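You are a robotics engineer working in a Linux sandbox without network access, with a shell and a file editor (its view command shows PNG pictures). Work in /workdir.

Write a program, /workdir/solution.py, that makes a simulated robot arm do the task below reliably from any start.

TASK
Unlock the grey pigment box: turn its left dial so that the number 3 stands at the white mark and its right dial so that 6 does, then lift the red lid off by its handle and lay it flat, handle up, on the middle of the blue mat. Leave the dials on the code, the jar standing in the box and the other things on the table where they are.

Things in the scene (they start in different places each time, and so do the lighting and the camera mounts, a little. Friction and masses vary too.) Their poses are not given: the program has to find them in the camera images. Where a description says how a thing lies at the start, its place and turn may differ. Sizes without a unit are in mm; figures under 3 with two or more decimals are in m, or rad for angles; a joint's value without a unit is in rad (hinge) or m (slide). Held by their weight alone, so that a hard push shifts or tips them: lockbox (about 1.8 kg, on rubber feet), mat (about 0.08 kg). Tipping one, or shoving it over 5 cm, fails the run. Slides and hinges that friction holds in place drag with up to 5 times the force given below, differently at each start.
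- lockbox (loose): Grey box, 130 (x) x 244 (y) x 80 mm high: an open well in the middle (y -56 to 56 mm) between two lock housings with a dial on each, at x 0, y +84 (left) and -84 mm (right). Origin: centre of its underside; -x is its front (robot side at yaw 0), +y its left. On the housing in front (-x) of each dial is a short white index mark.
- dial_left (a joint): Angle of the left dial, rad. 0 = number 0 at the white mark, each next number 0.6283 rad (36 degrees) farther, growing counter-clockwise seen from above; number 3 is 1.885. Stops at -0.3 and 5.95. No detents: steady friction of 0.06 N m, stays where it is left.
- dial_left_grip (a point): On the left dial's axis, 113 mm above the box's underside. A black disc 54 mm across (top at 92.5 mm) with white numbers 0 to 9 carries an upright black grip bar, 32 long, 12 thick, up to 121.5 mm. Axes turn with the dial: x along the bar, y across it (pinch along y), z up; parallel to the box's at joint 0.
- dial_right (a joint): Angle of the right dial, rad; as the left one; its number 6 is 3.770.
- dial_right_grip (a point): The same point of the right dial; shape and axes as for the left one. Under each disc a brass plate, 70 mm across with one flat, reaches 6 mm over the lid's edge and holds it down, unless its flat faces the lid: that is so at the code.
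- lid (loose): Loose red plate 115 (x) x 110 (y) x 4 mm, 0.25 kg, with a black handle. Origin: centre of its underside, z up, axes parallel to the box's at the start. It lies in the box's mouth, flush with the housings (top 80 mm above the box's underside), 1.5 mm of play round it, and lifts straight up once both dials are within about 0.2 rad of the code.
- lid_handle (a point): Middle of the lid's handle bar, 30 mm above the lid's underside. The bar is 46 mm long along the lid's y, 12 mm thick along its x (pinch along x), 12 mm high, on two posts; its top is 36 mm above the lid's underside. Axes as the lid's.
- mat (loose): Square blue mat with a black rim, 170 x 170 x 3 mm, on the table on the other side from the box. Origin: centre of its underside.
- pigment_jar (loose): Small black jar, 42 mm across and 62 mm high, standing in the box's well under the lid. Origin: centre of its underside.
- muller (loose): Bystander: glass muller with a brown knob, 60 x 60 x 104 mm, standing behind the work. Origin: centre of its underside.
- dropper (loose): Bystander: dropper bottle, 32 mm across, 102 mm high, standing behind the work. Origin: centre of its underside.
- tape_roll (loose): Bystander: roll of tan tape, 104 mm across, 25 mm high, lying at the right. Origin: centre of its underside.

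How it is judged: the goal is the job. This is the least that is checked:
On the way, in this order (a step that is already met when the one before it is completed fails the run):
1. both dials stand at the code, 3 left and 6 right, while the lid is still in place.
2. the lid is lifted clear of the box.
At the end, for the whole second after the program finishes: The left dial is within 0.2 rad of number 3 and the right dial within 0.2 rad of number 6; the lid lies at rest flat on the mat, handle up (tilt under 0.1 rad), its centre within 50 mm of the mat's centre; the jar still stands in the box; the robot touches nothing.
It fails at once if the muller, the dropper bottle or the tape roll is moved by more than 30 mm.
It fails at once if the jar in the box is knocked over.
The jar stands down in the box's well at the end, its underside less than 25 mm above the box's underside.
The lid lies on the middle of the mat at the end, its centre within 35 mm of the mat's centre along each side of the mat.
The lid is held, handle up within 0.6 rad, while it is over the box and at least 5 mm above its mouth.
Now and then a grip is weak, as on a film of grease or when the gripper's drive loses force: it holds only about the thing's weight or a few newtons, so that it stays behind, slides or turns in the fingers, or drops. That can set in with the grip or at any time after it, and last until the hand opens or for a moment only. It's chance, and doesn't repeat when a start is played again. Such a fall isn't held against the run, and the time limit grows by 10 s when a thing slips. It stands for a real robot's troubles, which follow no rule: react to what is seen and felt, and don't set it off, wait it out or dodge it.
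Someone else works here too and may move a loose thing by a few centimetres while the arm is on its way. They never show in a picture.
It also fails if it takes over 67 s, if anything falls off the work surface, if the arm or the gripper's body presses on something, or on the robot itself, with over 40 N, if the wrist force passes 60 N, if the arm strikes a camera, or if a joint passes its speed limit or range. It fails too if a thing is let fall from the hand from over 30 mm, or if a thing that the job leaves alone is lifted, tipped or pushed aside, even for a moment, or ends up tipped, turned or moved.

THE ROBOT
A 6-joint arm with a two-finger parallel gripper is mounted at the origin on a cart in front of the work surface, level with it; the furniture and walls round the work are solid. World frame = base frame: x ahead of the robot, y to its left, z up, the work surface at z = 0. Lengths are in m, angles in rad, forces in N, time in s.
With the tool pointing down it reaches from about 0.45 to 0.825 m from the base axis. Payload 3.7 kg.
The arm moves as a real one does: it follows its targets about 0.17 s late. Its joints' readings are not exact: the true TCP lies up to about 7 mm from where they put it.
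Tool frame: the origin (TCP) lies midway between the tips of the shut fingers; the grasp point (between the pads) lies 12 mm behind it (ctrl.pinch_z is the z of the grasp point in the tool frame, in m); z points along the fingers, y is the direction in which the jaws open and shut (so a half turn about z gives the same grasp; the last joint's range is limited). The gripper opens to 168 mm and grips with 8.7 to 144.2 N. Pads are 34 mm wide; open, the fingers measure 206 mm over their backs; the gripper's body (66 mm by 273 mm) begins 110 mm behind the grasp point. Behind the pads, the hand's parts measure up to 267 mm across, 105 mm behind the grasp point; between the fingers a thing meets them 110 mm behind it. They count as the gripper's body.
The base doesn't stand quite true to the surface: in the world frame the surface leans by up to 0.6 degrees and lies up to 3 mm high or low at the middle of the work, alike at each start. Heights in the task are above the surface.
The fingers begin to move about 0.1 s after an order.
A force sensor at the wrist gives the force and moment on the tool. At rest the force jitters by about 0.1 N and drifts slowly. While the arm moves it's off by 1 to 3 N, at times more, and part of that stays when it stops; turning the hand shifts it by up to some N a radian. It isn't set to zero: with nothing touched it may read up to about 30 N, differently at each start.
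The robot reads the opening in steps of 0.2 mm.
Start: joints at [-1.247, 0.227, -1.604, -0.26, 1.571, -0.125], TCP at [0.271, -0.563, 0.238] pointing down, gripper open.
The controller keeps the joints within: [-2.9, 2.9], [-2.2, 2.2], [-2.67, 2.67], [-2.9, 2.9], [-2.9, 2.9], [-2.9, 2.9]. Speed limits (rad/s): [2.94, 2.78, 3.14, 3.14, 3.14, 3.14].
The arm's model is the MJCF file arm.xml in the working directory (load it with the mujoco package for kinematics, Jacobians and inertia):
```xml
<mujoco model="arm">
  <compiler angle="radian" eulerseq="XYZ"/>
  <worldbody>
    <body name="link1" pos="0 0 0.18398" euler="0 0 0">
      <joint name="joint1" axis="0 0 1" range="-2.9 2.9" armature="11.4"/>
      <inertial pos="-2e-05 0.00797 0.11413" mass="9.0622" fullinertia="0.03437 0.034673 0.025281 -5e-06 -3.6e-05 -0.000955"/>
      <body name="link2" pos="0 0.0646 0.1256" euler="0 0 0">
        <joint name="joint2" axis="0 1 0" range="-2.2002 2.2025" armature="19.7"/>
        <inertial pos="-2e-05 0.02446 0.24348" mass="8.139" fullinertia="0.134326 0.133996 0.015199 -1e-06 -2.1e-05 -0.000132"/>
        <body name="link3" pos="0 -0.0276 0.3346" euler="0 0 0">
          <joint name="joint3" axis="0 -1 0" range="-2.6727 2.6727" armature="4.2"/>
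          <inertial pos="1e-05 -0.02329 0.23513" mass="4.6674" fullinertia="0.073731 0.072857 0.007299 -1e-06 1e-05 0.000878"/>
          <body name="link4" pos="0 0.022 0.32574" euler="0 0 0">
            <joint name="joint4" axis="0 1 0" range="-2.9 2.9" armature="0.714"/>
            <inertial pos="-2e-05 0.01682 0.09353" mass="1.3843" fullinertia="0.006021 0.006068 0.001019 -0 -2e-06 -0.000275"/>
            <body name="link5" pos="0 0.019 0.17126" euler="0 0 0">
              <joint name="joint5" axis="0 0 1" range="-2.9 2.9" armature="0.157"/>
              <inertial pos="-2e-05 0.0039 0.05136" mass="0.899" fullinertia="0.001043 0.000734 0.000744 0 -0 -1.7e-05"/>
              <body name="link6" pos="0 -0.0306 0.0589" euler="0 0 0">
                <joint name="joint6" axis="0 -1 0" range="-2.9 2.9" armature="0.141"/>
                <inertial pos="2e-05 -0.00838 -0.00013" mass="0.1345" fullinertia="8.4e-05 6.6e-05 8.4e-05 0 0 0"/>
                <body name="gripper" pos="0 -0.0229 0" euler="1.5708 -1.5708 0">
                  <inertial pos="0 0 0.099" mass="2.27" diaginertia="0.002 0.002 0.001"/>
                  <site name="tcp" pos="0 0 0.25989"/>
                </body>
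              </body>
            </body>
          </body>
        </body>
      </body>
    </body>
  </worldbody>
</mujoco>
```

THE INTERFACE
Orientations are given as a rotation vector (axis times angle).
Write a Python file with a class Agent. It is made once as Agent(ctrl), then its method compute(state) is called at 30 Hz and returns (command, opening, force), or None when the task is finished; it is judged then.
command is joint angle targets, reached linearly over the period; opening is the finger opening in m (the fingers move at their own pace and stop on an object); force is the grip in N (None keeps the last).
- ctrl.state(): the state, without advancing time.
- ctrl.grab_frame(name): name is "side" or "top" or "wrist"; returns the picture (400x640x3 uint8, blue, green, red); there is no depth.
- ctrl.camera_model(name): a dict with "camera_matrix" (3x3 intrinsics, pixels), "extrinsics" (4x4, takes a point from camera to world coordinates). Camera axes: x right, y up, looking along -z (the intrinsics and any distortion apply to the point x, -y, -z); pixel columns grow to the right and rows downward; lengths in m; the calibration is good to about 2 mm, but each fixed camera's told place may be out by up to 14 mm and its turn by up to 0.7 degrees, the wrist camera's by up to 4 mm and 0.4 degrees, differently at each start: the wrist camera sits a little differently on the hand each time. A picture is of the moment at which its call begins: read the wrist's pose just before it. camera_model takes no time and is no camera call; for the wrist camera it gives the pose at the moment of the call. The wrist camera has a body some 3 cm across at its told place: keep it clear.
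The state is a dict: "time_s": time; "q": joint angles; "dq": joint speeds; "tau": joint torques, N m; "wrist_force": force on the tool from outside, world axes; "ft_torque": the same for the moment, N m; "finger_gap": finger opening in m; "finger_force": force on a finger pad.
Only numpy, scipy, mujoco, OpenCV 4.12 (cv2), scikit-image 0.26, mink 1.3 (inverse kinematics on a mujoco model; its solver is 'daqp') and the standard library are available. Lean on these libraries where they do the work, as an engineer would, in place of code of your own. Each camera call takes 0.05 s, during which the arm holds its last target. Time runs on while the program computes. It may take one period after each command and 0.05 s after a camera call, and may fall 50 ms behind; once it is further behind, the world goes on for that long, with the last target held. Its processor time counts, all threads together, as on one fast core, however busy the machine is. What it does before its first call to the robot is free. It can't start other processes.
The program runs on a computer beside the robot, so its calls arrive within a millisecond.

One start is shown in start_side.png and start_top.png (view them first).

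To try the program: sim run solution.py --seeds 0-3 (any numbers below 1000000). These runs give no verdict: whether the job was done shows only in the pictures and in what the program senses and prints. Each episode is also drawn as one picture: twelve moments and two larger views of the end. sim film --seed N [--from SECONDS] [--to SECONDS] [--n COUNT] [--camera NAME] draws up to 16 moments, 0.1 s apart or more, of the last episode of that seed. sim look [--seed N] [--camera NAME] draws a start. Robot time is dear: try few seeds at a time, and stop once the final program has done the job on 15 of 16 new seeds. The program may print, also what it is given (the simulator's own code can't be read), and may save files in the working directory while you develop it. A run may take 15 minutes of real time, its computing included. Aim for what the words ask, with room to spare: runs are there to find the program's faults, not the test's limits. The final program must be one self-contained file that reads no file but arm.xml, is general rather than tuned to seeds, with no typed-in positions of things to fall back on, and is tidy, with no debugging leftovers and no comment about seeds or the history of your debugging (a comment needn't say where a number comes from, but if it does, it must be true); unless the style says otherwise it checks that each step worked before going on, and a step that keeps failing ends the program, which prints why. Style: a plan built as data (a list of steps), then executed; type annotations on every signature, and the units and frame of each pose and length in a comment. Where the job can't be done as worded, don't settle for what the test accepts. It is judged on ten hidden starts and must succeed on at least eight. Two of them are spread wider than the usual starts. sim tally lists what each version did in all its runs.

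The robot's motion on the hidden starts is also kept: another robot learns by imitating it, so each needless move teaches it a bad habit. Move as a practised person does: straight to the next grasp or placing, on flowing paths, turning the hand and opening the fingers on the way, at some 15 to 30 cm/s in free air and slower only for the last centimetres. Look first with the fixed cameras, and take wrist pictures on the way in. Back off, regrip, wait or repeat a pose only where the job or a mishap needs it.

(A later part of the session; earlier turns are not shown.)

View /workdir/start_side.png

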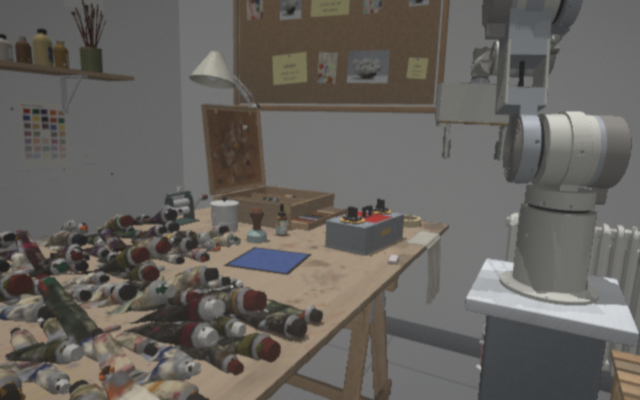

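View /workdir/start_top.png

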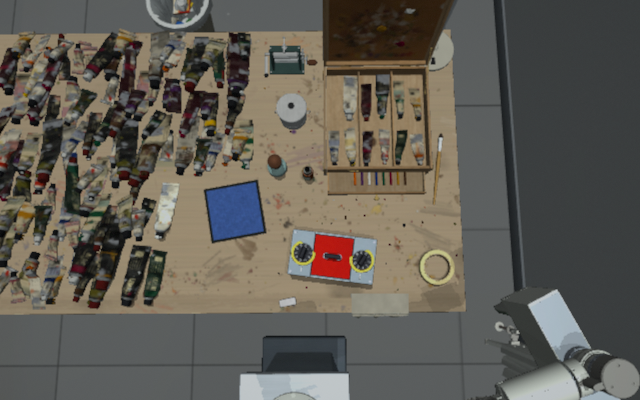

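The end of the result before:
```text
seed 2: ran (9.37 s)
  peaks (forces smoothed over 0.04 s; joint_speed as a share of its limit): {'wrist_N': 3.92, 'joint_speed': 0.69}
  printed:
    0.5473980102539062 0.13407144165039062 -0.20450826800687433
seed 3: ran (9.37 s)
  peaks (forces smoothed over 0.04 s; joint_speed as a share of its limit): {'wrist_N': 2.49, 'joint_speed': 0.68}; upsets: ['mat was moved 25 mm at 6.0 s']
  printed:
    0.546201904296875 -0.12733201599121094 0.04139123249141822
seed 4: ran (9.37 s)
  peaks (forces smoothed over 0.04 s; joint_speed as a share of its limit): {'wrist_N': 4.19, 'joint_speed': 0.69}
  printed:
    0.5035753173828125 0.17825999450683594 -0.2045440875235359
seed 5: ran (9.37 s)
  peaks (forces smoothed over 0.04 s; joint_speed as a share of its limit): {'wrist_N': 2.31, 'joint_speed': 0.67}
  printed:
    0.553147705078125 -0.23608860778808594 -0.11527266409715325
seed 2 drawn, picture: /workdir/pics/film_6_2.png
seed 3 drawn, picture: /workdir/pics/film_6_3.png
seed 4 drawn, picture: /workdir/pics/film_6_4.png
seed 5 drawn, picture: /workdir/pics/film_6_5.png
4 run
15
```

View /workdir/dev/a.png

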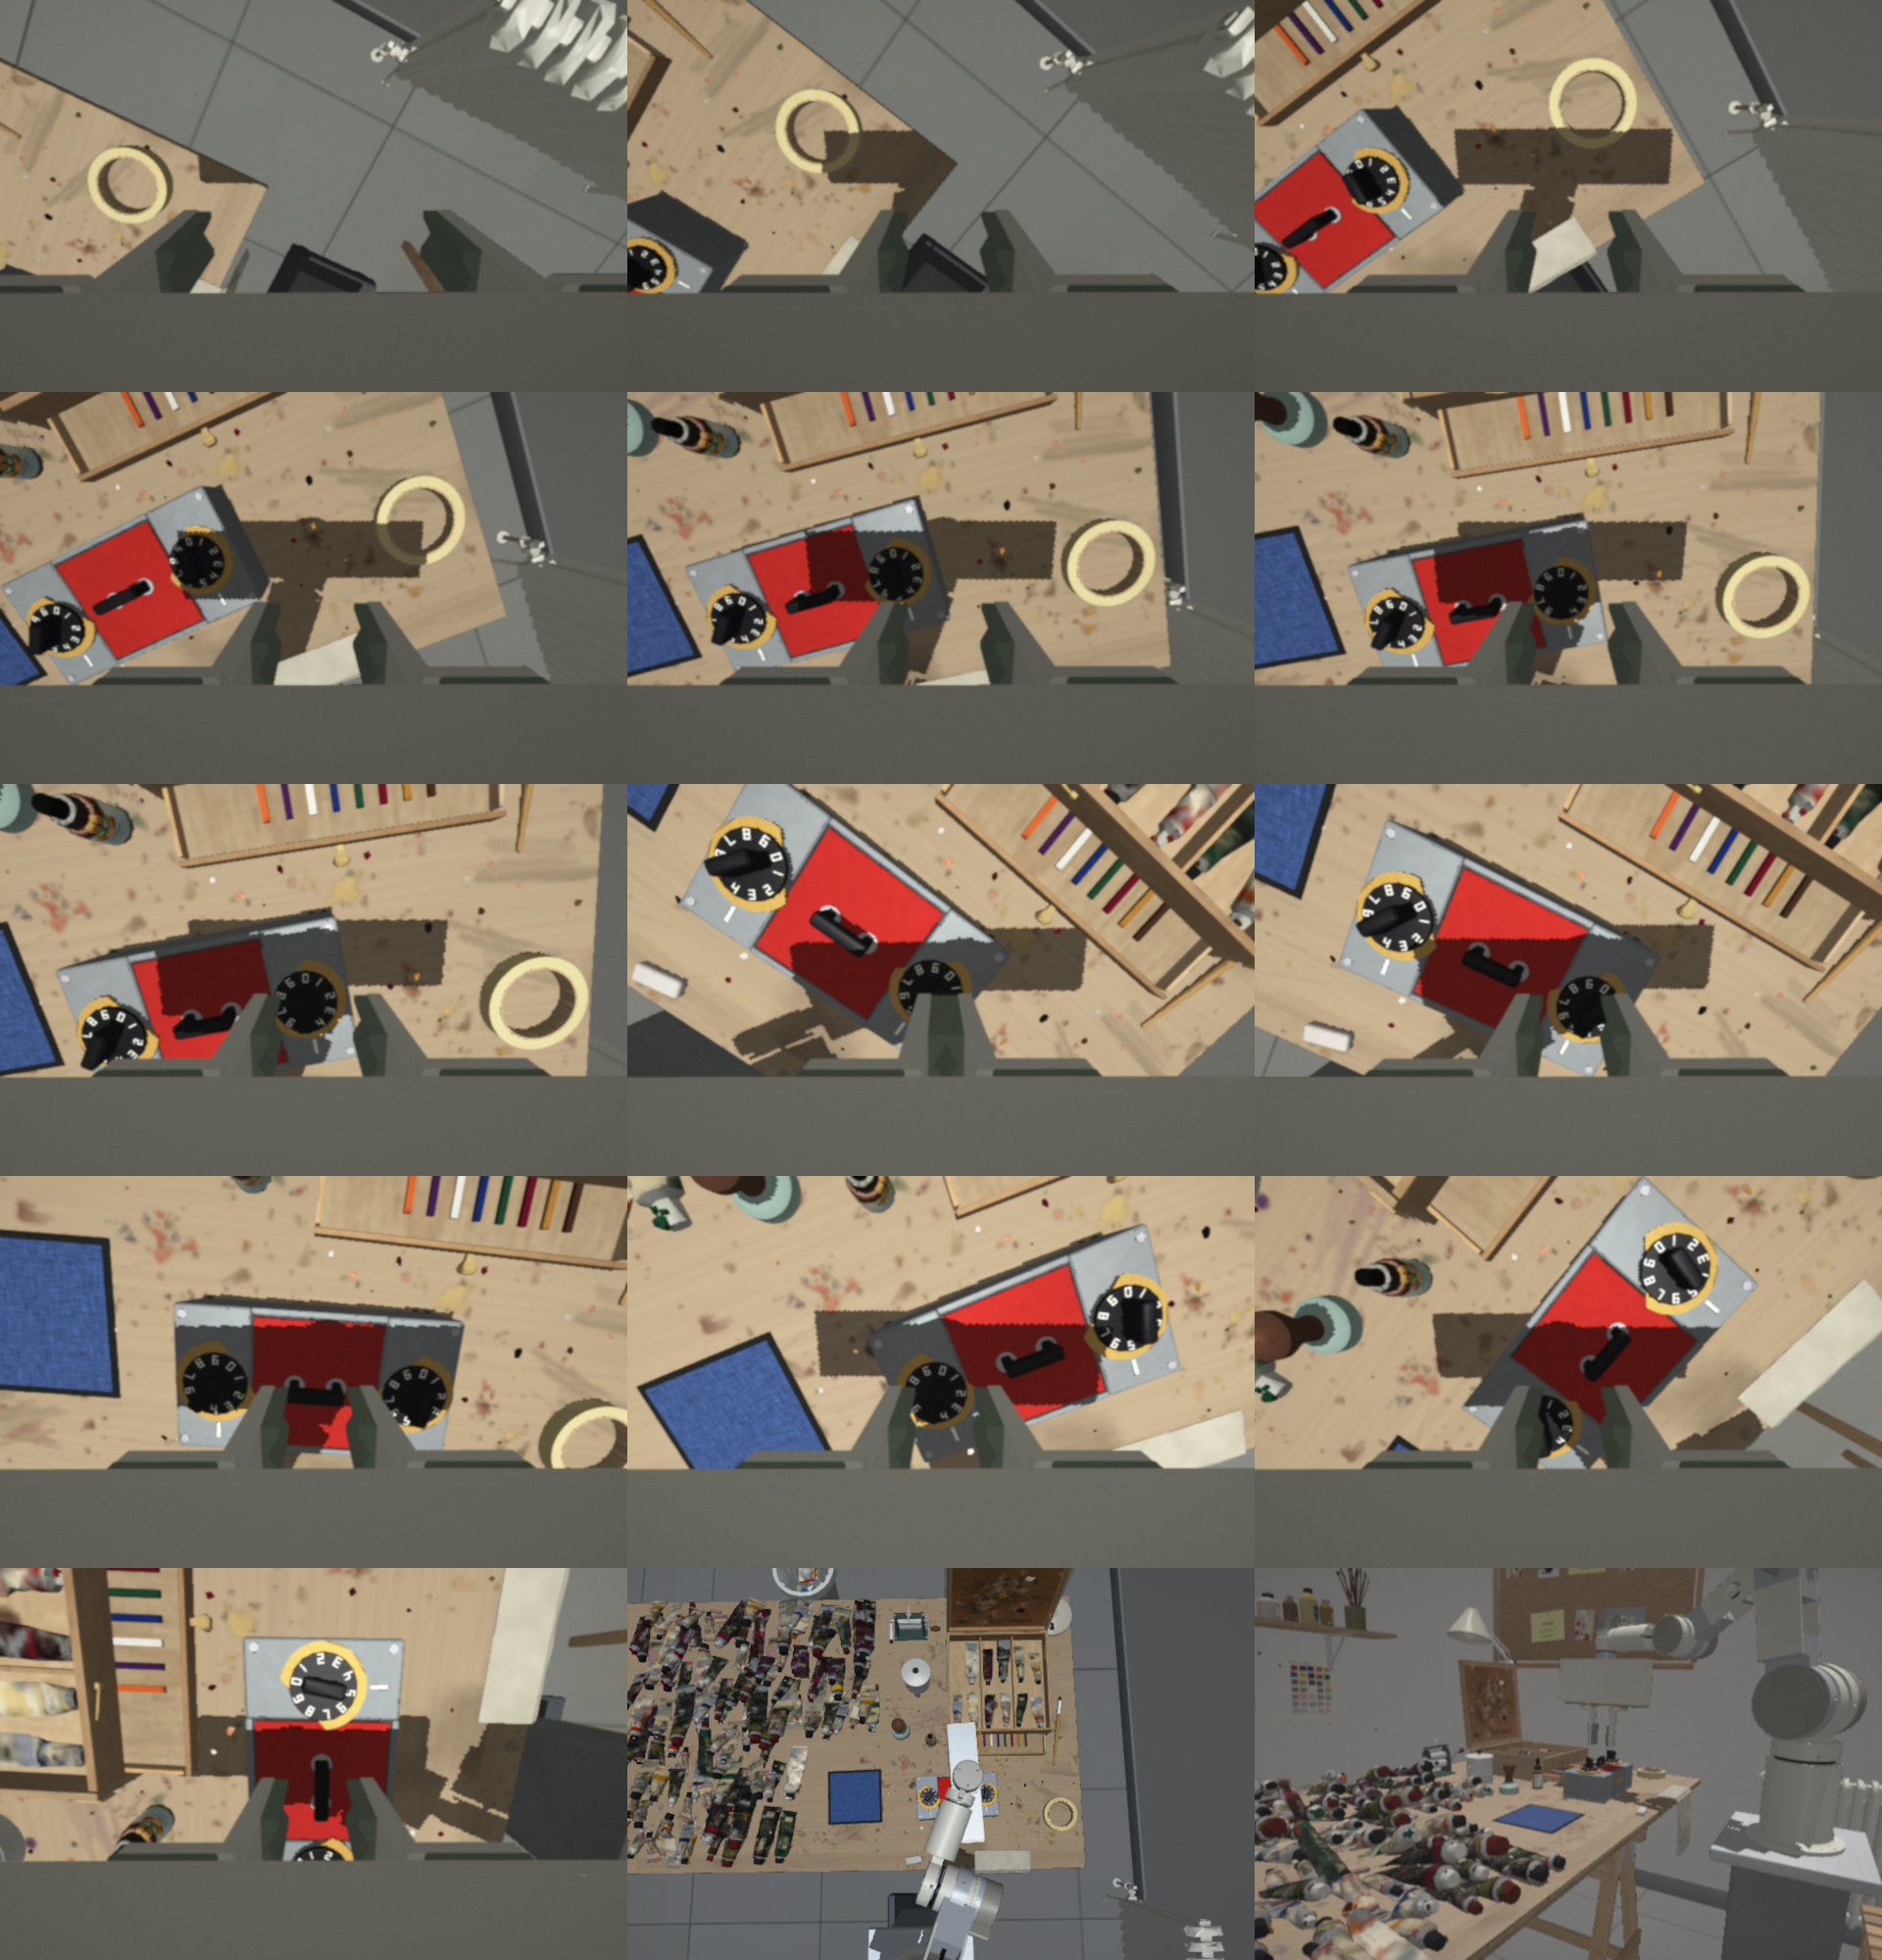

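```bash
cd /workdir; python - <<'E'
import pickle,glob,cv2,numpy as np
np.set_printoptions(precision=3,suppress=True,linewidth=200)
fs=sorted(glob.glob('/workdir/dev/p2_*'))
rows=[]
for f in fs:
    fr,log=pickle.load(open(f,'rb'))
    c=lambda i:cv2.resize((255*(fr[i][3][160:320,240:400]/255)**.7).astype(np.uint8),None,fx=3,fy=3,interpolation=cv2.INTER_CUBIC)
    rows.append(np.hstack([c(4),c(9),c(10),c(15)]))
    print([round(x[1]['finger_gap'],4) for x in fr])
cv2.imwrite('/workdir/dev/a.png',np.vstack(rows))
cv2.imwrite('/workdir/dev/b.png',np.vstack([np.hstack([pickle.load(open(f,'rb'))[0][i][3] for i in (2,4)]) for f in fs]))
t=np.array([l[0]['time_s'] for l in log]);q=np.array([l[0]['q'] for l in log]);c=np.array([l[1] for l in log]);F=np.array([l[0]['wrist_force'] for l in log])
for i in range(0,len(t),3): print(round(t[i],3),c[i,[0,2,5]],q[i,[0,2,5]],log[i][0]['dq'][[0,2]],F[i]-F[0],log[i][2],round(log[i][0]['finger_gap'],4),log[i][0]['finger_force'])
E
```

View /workdir/dev/a.png

View /workdir/dev/b.png

```text
[0.1681, 0.1681, 0.1681, 0.1436, 0.0502, 0.05, 0.05, 0.05, 0.05, 0.05, 0.0004, 0.0394, 0.04, 0.04, 0.04, 0.04, 0.04, 0.04]
[0.1681, 0.1681, 0.1681, 0.1436, 0.0502, 0.05, 0.05, 0.05, 0.05, 0.05, 0.0004, 0.0394, 0.04, 0.04, 0.04, 0.04, 0.04, 0.04]
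[0.1681, 0.1681, 0.1681, 0.1436, 0.0502, 0.05, 0.05, 0.05, 0.05, 0.05, 0.0004, 0.0394, 0.04, 0.04, 0.04, 0.04, 0.04, 0.04]
[0.1681, 0.1681, 0.1681, 0.1436, 0.0502, 0.05, 0.05, 0.05, 0.05, 0.05, 0.0004, 0.0394, 0.04, 0.04, 0.04, 0.04, 0.04, 0.04]
0.15 [-1.247 -1.608 -0.125] [-1.247 -1.605 -0.125] [ 0.    -0.001] [0. 0. 0.] 0.05 0.1681 0.0
0.25 [-1.246 -1.61  -0.125] [-1.247 -1.605 -0.125] [ 0.    -0.006] [ 0.063 -0.236  0.203] 0.05 0.1681 0.0
0.35 [-1.243 -1.619 -0.125] [-1.247 -1.607 -0.125] [-0.001 -0.03 ] [ 0.055 -0.53  -0.266] 0.05 0.1585 0.0
0.5 [-1.229 -1.65  -0.125] [-1.245 -1.616 -0.125] [ 0.041 -0.103] [-0.369 -1.114 -0.165] 0.05 0.1357 0.0
0.6 [-1.212 -1.685 -0.124] [-1.239 -1.628 -0.125] [ 0.078 -0.182] [-0.798 -1.822  0.284] 0.05 0.1202 0.0
0.7 [-1.188 -1.732 -0.122] [-1.227 -1.655 -0.125] [ 0.157 -0.335] [ 0.568 -0.882 -0.033] 0.05 0.1046 0.0
0.8 [-1.155 -1.787 -0.118] [-1.209 -1.693 -0.124] [ 0.215 -0.418] [-0.765 -1.37   1.488] 0.05 0.089 0.0
0.9 [-1.114 -1.848 -0.11 ] [-1.184 -1.739 -0.122] [ 0.288 -0.51 ] [ 0.237 -2.592  0.533] 0.05 0.0733 0.0
1.0 [-1.062 -1.911 -0.097] [-1.151 -1.794 -0.117] [ 0.375 -0.581] [-0.431 -0.726  1.152] 0.05 0.0577 0.0
1.1 [-0.999 -1.973 -0.078] [-1.108 -1.855 -0.108] [ 0.475 -0.621] [-0.054 -1.735  0.572] 0.05 0.051 0.0
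1.25 [-0.885 -2.055 -0.036] [-1.026 -1.947 -0.086] [ 0.574 -0.543] [ 1.178  2.035 -2.053] 0.05 0.05 0.0
1.35 [-0.796 -2.098  0.002] [-0.965 -1.998 -0.065] [ 0.744 -0.578] [-2.977 -4.384 -1.153] 0.05 0.05 0.0
1.45 [-0.7   -2.129  0.046] [-0.881 -2.055 -0.032] [ 0.909 -0.509] [ 0.336  0.492 -2.938] 0.05 0.05 0.0
1.55 [-0.6   -2.147  0.094] [-0.788 -2.098  0.007] [ 0.946 -0.361] [ 0.796  0.897 -1.239] 0.05 0.05 0.0
1.65 [-0.502 -2.153  0.143] [-0.691 -2.128  0.051] [ 0.981 -0.239] [-0.203  0.226 -0.254] 0.05 0.05 0.0
1.8 [-0.364 -2.141  0.212] [-0.549 -2.15   0.117] [ 0.808 -0.062] [-0.092  1.357 -1.099] 0.05 0.05 0.0
1.9 [-0.285 -2.123  0.25 ] [-0.458 -2.15   0.165] [0.99  0.039] [-0.78  -1.737  3.089] 0.05 0.05 0.0
2.05 [-0.188 -2.088  0.296] [-0.32  -2.133  0.23 ] [0.756 0.151] [2.595 2.952 0.428] 0.05 0.05 0.0
2.15 [-0.139 -2.064  0.318] [-0.254 -2.116  0.263] [0.673 0.236] [-0.76  -1.342 -0.79 ] 0.05 0.05 0.0
2.25 [-0.102 -2.043  0.333] [-0.189 -2.09   0.293] [0.595 0.249] [-0.345  0.421  0.487] 0.05 0.05 0.0
2.4 [-0.067 -2.021  0.348] [-0.119 -2.058  0.323] [0.315 0.162] [-0.576  1.746 -0.316] 0.05 0.05 0.0
2.5 [-0.056 -2.012  0.353] [-0.09  -2.04   0.336] [0.269 0.181] [ 0.204  0.427 -0.166] 0.05 0.05 0.0
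2.6 [-0.051 -2.009  0.355] [-0.068 -2.025  0.346] [0.163 0.123] [0.831 0.967 0.391] 0.05 0.05 0.0
2.7 [-0.05  -2.008  0.355] [-0.057 -2.015  0.351] [0.07  0.065] [0.145 0.299 0.077] 0.05 0.05 0.0
2.8 [-0.05  -2.008  0.355] [-0.052 -2.011  0.354] [0.02  0.026] [ 0.147  0.446 -0.472] 0.05 0.05 0.0
2.9 [-0.05  -2.008  0.355] [-0.051 -2.009  0.355] [0.003 0.008] [-0.188  0.018 -0.405] 0.05 0.05 0.0
3.0 [-0.05  -2.008  0.355] [-0.051 -2.009  0.355] [0.004 0.006] [ 0.205 -0.246 -0.086] 0.05 0.05 0.0
3.15 [-0.05  -2.013  0.355] [-0.051 -2.008  0.355] [0.005 0.001] [ 0.55  -0.242 -0.131] 0.05 0.05 0.0
3.25 [-0.05  -2.032  0.355] [-0.05  -2.008  0.355] [ 0.005 -0.007] [-0.235 -0.479  0.295] 0.05 0.05 0.0
3.35 [-0.05  -2.059  0.355] [-0.05  -2.016  0.355] [ 0.003 -0.144] [ 1.109 -0.783  2.765] 0.05 0.05 0.0
3.45 [-0.05  -2.082  0.355] [-0.05  -2.036  0.355] [ 0.    -0.239] [-0.305  0.663  1.169] 0.05 0.05 0.0
3.55 [-0.05  -2.094  0.355] [-0.05  -2.06   0.355] [-0.001 -0.237] [ 0.822  0.286 -0.063] 0.05 0.05 0.0
3.65 [-0.05  -2.095  0.355] [-0.05  -2.08   0.355] [ 0.001 -0.158] [ 0.167 -0.955 -1.647] 0.05 0.05 0.0
3.75 [-0.05  -2.095  0.355] [-0.05  -2.091  0.355] [ 0.001 -0.057] [-0.581  0.11  -1.216] 0.05 0.05 0.0
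3.85 [-0.05  -2.095  0.355] [-0.05  -2.094  0.355] [ 0.    -0.008] [-0.091  0.202  1.078] 0.05 0.05 0.0
3.95 [-0.05  -2.095  0.355] [-0.05  -2.094  0.355] [ 0.001 -0.004] [0.26  0.03  0.543] 0.05 0.05 0.0
4.1 [-0.05  -2.095  0.315] [-0.05  -2.095  0.355] [ 0.001 -0.004] [ 0.276 -0.352  0.097] 0.0 0.05 0.0
4.2 [-0.05  -2.095  0.206] [-0.05  -2.095  0.344] [ 0.001 -0.002] [-0.279  0.076  0.434] 0.0 0.0448 0.0
4.3 [-0.05  -2.095  0.036] [-0.049 -2.095  0.286] [0.001 0.001] [ 0.779 -0.004 -0.199] 0.0 0.0305 0.0
4.4 [-0.05  -2.095 -0.156] [-0.049 -2.095  0.17 ] [0. 0.] [-0.534 -0.049 -0.399] 0.0 0.0152 0.0
4.5 [-0.05  -2.095 -0.326] [-0.049 -2.095  0.009] [-0.  0.] [-1.442  1.288  1.463] 0.0 0.0025 0.0
4.6 [-0.05  -2.095 -0.435] [-0.049 -2.095 -0.167] [-0.002  0.001] [ 0.446 -0.233  0.375] 0.0 0.0004 0.0
4.7 [-0.05  -2.095 -0.473] [-0.049 -2.095 -0.317] [-0.001 -0.001] [ 0.176 -0.697  0.858] 0.0 0.0004 0.0
4.8 [-0.05  -2.095 -0.475] [-0.049 -2.095 -0.412] [-0.001  0.   ] [ 0.441  0.358 -0.287] 0.0 0.0004 0.0
4.9 [-0.05  -2.095 -0.475] [-0.049 -2.095 -0.454] [ 0.001 -0.001] [-0.005 -0.19  -0.153] 0.0 0.0004 0.0
5.0 [-0.05  -2.095 -0.475] [-0.049 -2.095 -0.468] [0.    0.001] [-0.07   0.086 -0.566] 0.0 0.0004 0.0
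5.15 [-0.049 -2.095 -0.475] [-0.049 -2.095 -0.474] [-0.    -0.002] [-0.08  -0.184 -0.217] 0.04 0.0004 0.0
5.25 [-0.041 -2.091 -0.437] [-0.049 -2.095 -0.474] [0.003 0.001] [ 0.054 -0.198  0.037] 0.04 0.0004 0.0
5.35 [-0.022 -2.08  -0.355] [-0.047 -2.095 -0.462] [0.051 0.014] [-0.631 -0.803 -0.42 ] 0.04 0.01 0.0
5.45 [ 0.009 -2.061 -0.221] [-0.038 -2.09  -0.416] [0.145 0.086] [-0.501 -1.959 -0.36 ] 0.04 0.0249 0.0
5.55 [ 0.049 -2.033 -0.044] [-0.018 -2.078 -0.327] [0.258 0.158] [-1.137 -1.429  0.054] 0.04 0.0374 0.0
5.7 [ 0.116 -1.979  0.259] [ 0.032 -2.046 -0.113] [0.36  0.241] [1.455 1.139 0.526] 0.04 0.04 0.0
5.8 [ 0.158 -1.938  0.455] [ 0.069 -2.018  0.057] [0.441 0.367] [ 0.201 -2.381 -1.032] 0.04 0.04 0.0
5.95 [ 0.206 -1.885  0.688] [ 0.139 -1.958  0.365] [0.431 0.396] [-0.342  0.605 -1.011] 0.04 0.04 0.0
6.05 [ 0.225 -1.862  0.784] [ 0.174 -1.924  0.52 ] [0.309 0.329] [-2.161  0.096  0.844] 0.04 0.04 0.0
6.15 [ 0.235 -1.85   0.831] [ 0.204 -1.89   0.67 ] [0.267 0.308] [0.252 2.593 0.131] 0.04 0.04 0.0
6.25 [ 0.237 -1.848  0.841] [ 0.225 -1.866  0.766] [0.149 0.172] [0.186 0.491 0.084] 0.04 0.04 0.0
6.35 [ 0.237 -1.848  0.841] [ 0.234 -1.855  0.815] [0.051 0.067] [ 0.006  1.994 -0.201] 0.04 0.04 0.0
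6.45 [ 0.237 -1.848  0.841] [ 0.237 -1.851  0.833] [0.001 0.024] [0.064 0.167 0.136] 0.04 0.04 0.0
6.55 [ 0.237 -1.848  0.841] [ 0.237 -1.849  0.838] [0.   0.01] [ 0.24  -0.376 -0.22 ] 0.04 0.04 0.0
6.7 [ 0.235 -1.85   0.855] [ 0.237 -1.848  0.841] [0.    0.004] [ 0.092 -0.276 -0.242] 0.04 0.04 0.0
6.8 [ 0.227 -1.859  0.916] [ 0.237 -1.848  0.844] [-0.009 -0.   ] [ 0.475  0.324 -0.561] 0.04 0.04 0.0
6.9 [ 0.213 -1.877  1.035] [ 0.234 -1.85   0.872] [-0.052 -0.062] [0.216 0.633 0.46 ] 0.04 0.04 0.0
7.0 [ 0.192 -1.901  1.202] [ 0.226 -1.861  0.944] [-0.116 -0.146] [ 1.349  0.694 -0.192] 0.04 0.04 0.0
7.1 [ 0.167 -1.927  1.393] [ 0.211 -1.879  1.067] [-0.182 -0.212] [0.554 1.336 0.616] 0.04 0.04 0.0
7.2 [ 0.142 -1.952  1.579] [ 0.19  -1.902  1.229] [-0.231 -0.249] [ 0.768 -0.04  -0.092] 0.04 0.04 0.0
7.35 [ 0.114 -1.977  1.788] [ 0.154 -1.938  1.482] [-0.201 -0.188] [-1.439 -0.042 -0.147] 0.04 0.04 0.0
7.45 [ 0.104 -1.986  1.857] [ 0.133 -1.958  1.646] [-0.214 -0.2  ] [ 0.277 -1.404 -0.092] 0.04 0.04 0.0
7.55 [ 0.101 -1.988  1.876] [ 0.115 -1.974  1.769] [-0.144 -0.121] [ 0.367 -1.57   0.383] 0.04 0.04 0.0
7.65 [ 0.101 -1.988  1.877] [ 0.105 -1.982  1.838] [-0.061 -0.051] [-0.236 -1.674  0.083] 0.04 0.04 0.0
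7.75 [ 0.101 -1.988  1.877] [ 0.101 -1.985  1.864] [-0.007 -0.019] [ 0.061 -0.582 -0.548] 0.04 0.04 0.0
7.85 [ 0.101 -1.988  1.877] [ 0.101 -1.987  1.873] [ 0.001 -0.008] [-0.269 -0.268 -0.288] 0.04 0.04 0.0
```

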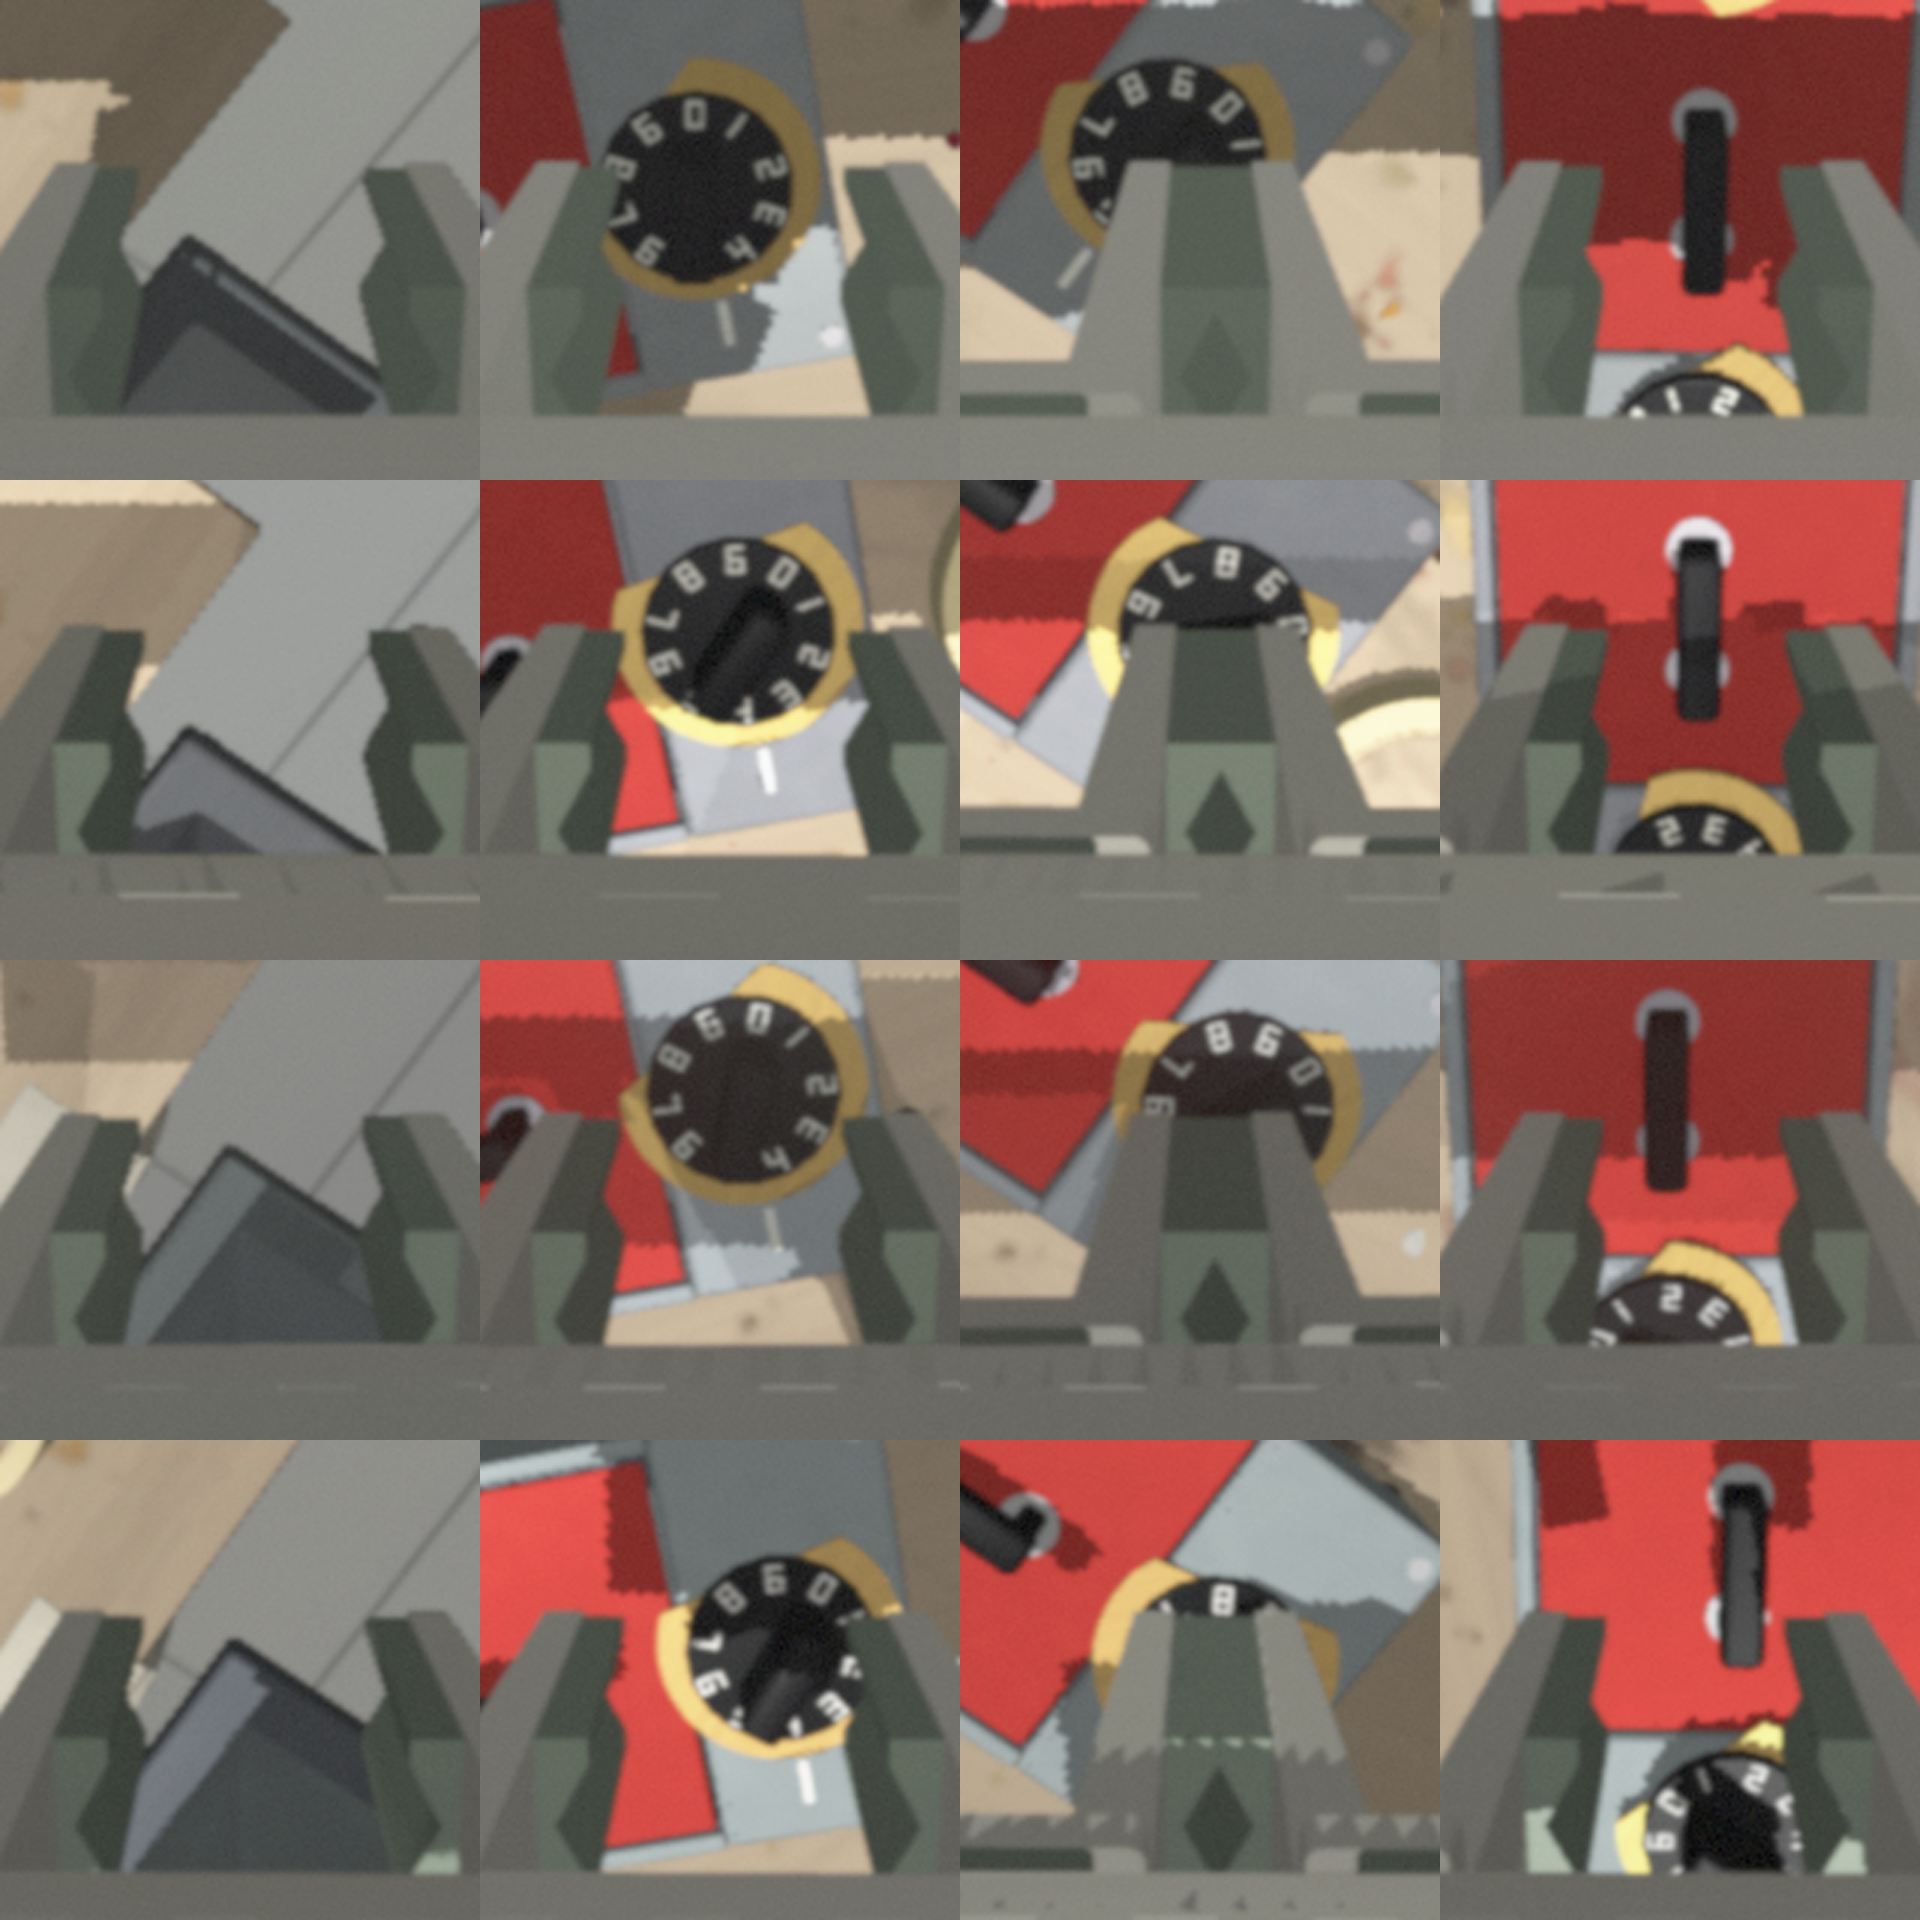

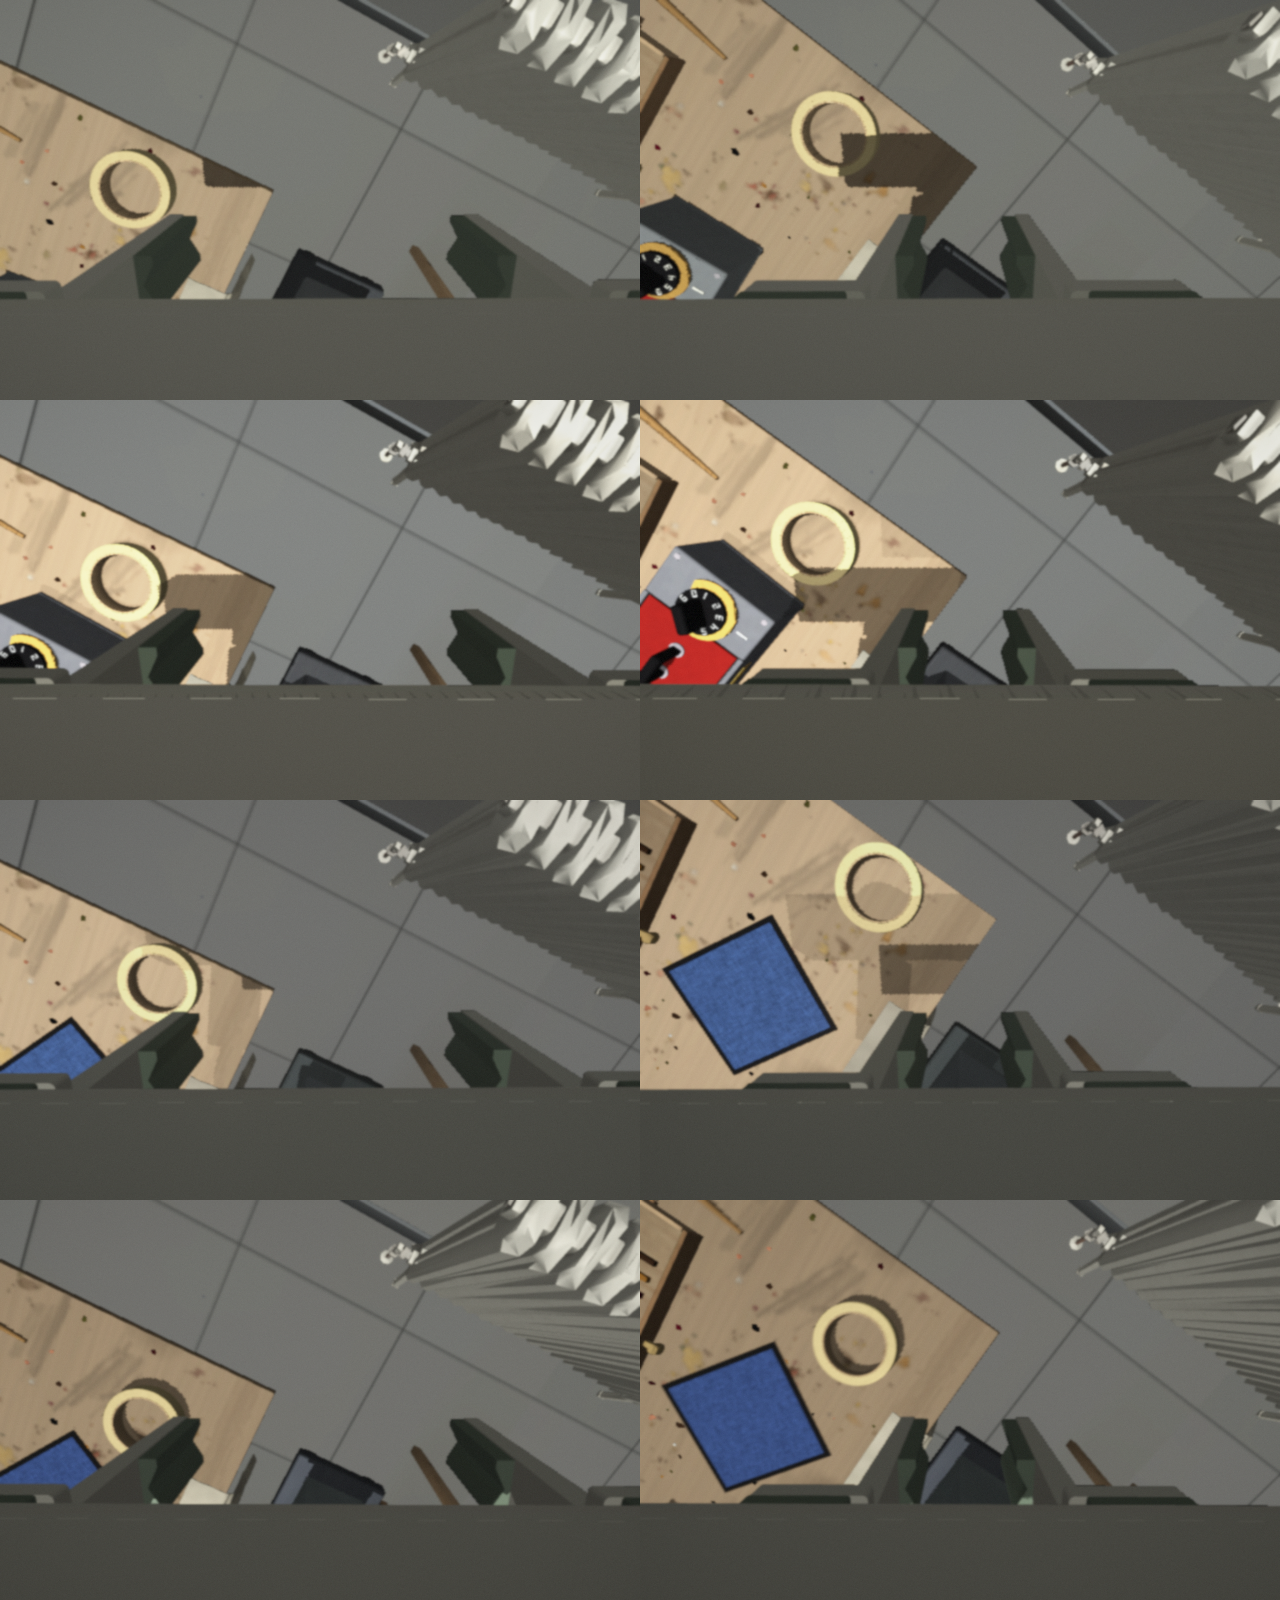

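```bash
cd /workdir; cat > dev/geo.py <<'E'
import pickle,glob,cv2,numpy as np,mujoco
np.set_printoptions(precision=4,suppress=True,linewidth=200)
m=mujoco.MjModel.from_xml_path('arm.xml');d=mujoco.MjData(m)
def fk(q):
    d.qpos[:]=q;mujoco.mj_kinematics(m,d);T=np.eye(4);T[:3,:3]=d.site_xmat[0].reshape(3,3);T[:3,3]=d.site_xpos[0];return T
rows=[]
for f in sorted(glob.glob('dev/p2_*')):
    fr,log=pickle.load(open(f,'rb'));row=[]
    for i in (2,5,15):
        n,st,cm,im=fr[i];C=np.linalg.inv(fk(st['q']))@cm['extrinsics'];print(i,C[:3,3],C[:3,2])
        if i==5: continue
        g=st['finger_gap']/2;K=cm['camera_matrix']
        for s in(-1,1):
            X,Y=np.meshgrid(np.arange(30,-45,-.2)/1000,np.arange(-15,35,.2)/1000,indexing='ij')
            P=np.stack([X,s*(g+Y),0*X],-1);p=(P-C[:3,3])@C[:3,:3]
            u=K[0,2]+K[0,0]*p[...,0]/-p[...,2];v=K[1,2]+K[1,1]*p[...,1]/p[...,2]
            o=cv2.remap((255*(im/255)**.6).astype(np.uint8),u.astype('f4'),v.astype('f4'),cv2.INTER_CUBIC)
            for x in (17,0,-17): cv2.circle(o,(75,(30-x)*5),2,(0,255,255),-1)
            row.append(o)
    rows.append(np.hstack(row))
cv2.imwrite('dev/a.png',np.vstack(rows))
E
python dev/geo.py
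```

View /workdir/dev/a.png

```text
2 [ 0.0859 -0.0027 -0.2196] [ 0.2542 -0.0015 -0.9671]
5 [ 0.0859 -0.0027 -0.2196] [ 0.2542 -0.0015 -0.9671]
15 [ 0.0859 -0.0027 -0.2196] [ 0.2542 -0.0015 -0.9671]
2 [ 0.0859 -0.0027 -0.2196] [ 0.2542 -0.0015 -0.9671]
5 [ 0.0859 -0.0027 -0.2196] [ 0.2542 -0.0015 -0.9671]
15 [ 0.0859 -0.0027 -0.2196] [ 0.2542 -0.0015 -0.9671]
2 [ 0.0859 -0.0027 -0.2196] [ 0.2542 -0.0015 -0.9671]
5 [ 0.0859 -0.0027 -0.2196] [ 0.2542 -0.0015 -0.9671]
15 [ 0.0859 -0.0027 -0.2196] [ 0.2542 -0.0015 -0.9671]
2 [ 0.0859 -0.0027 -0.2196] [ 0.2542 -0.0015 -0.9671]
5 [ 0.0859 -0.0027 -0.2196] [ 0.2542 -0.0015 -0.9671]
15 [ 0.0859 -0.0027 -0.2196] [ 0.2542 -0.0015 -0.9671]
```

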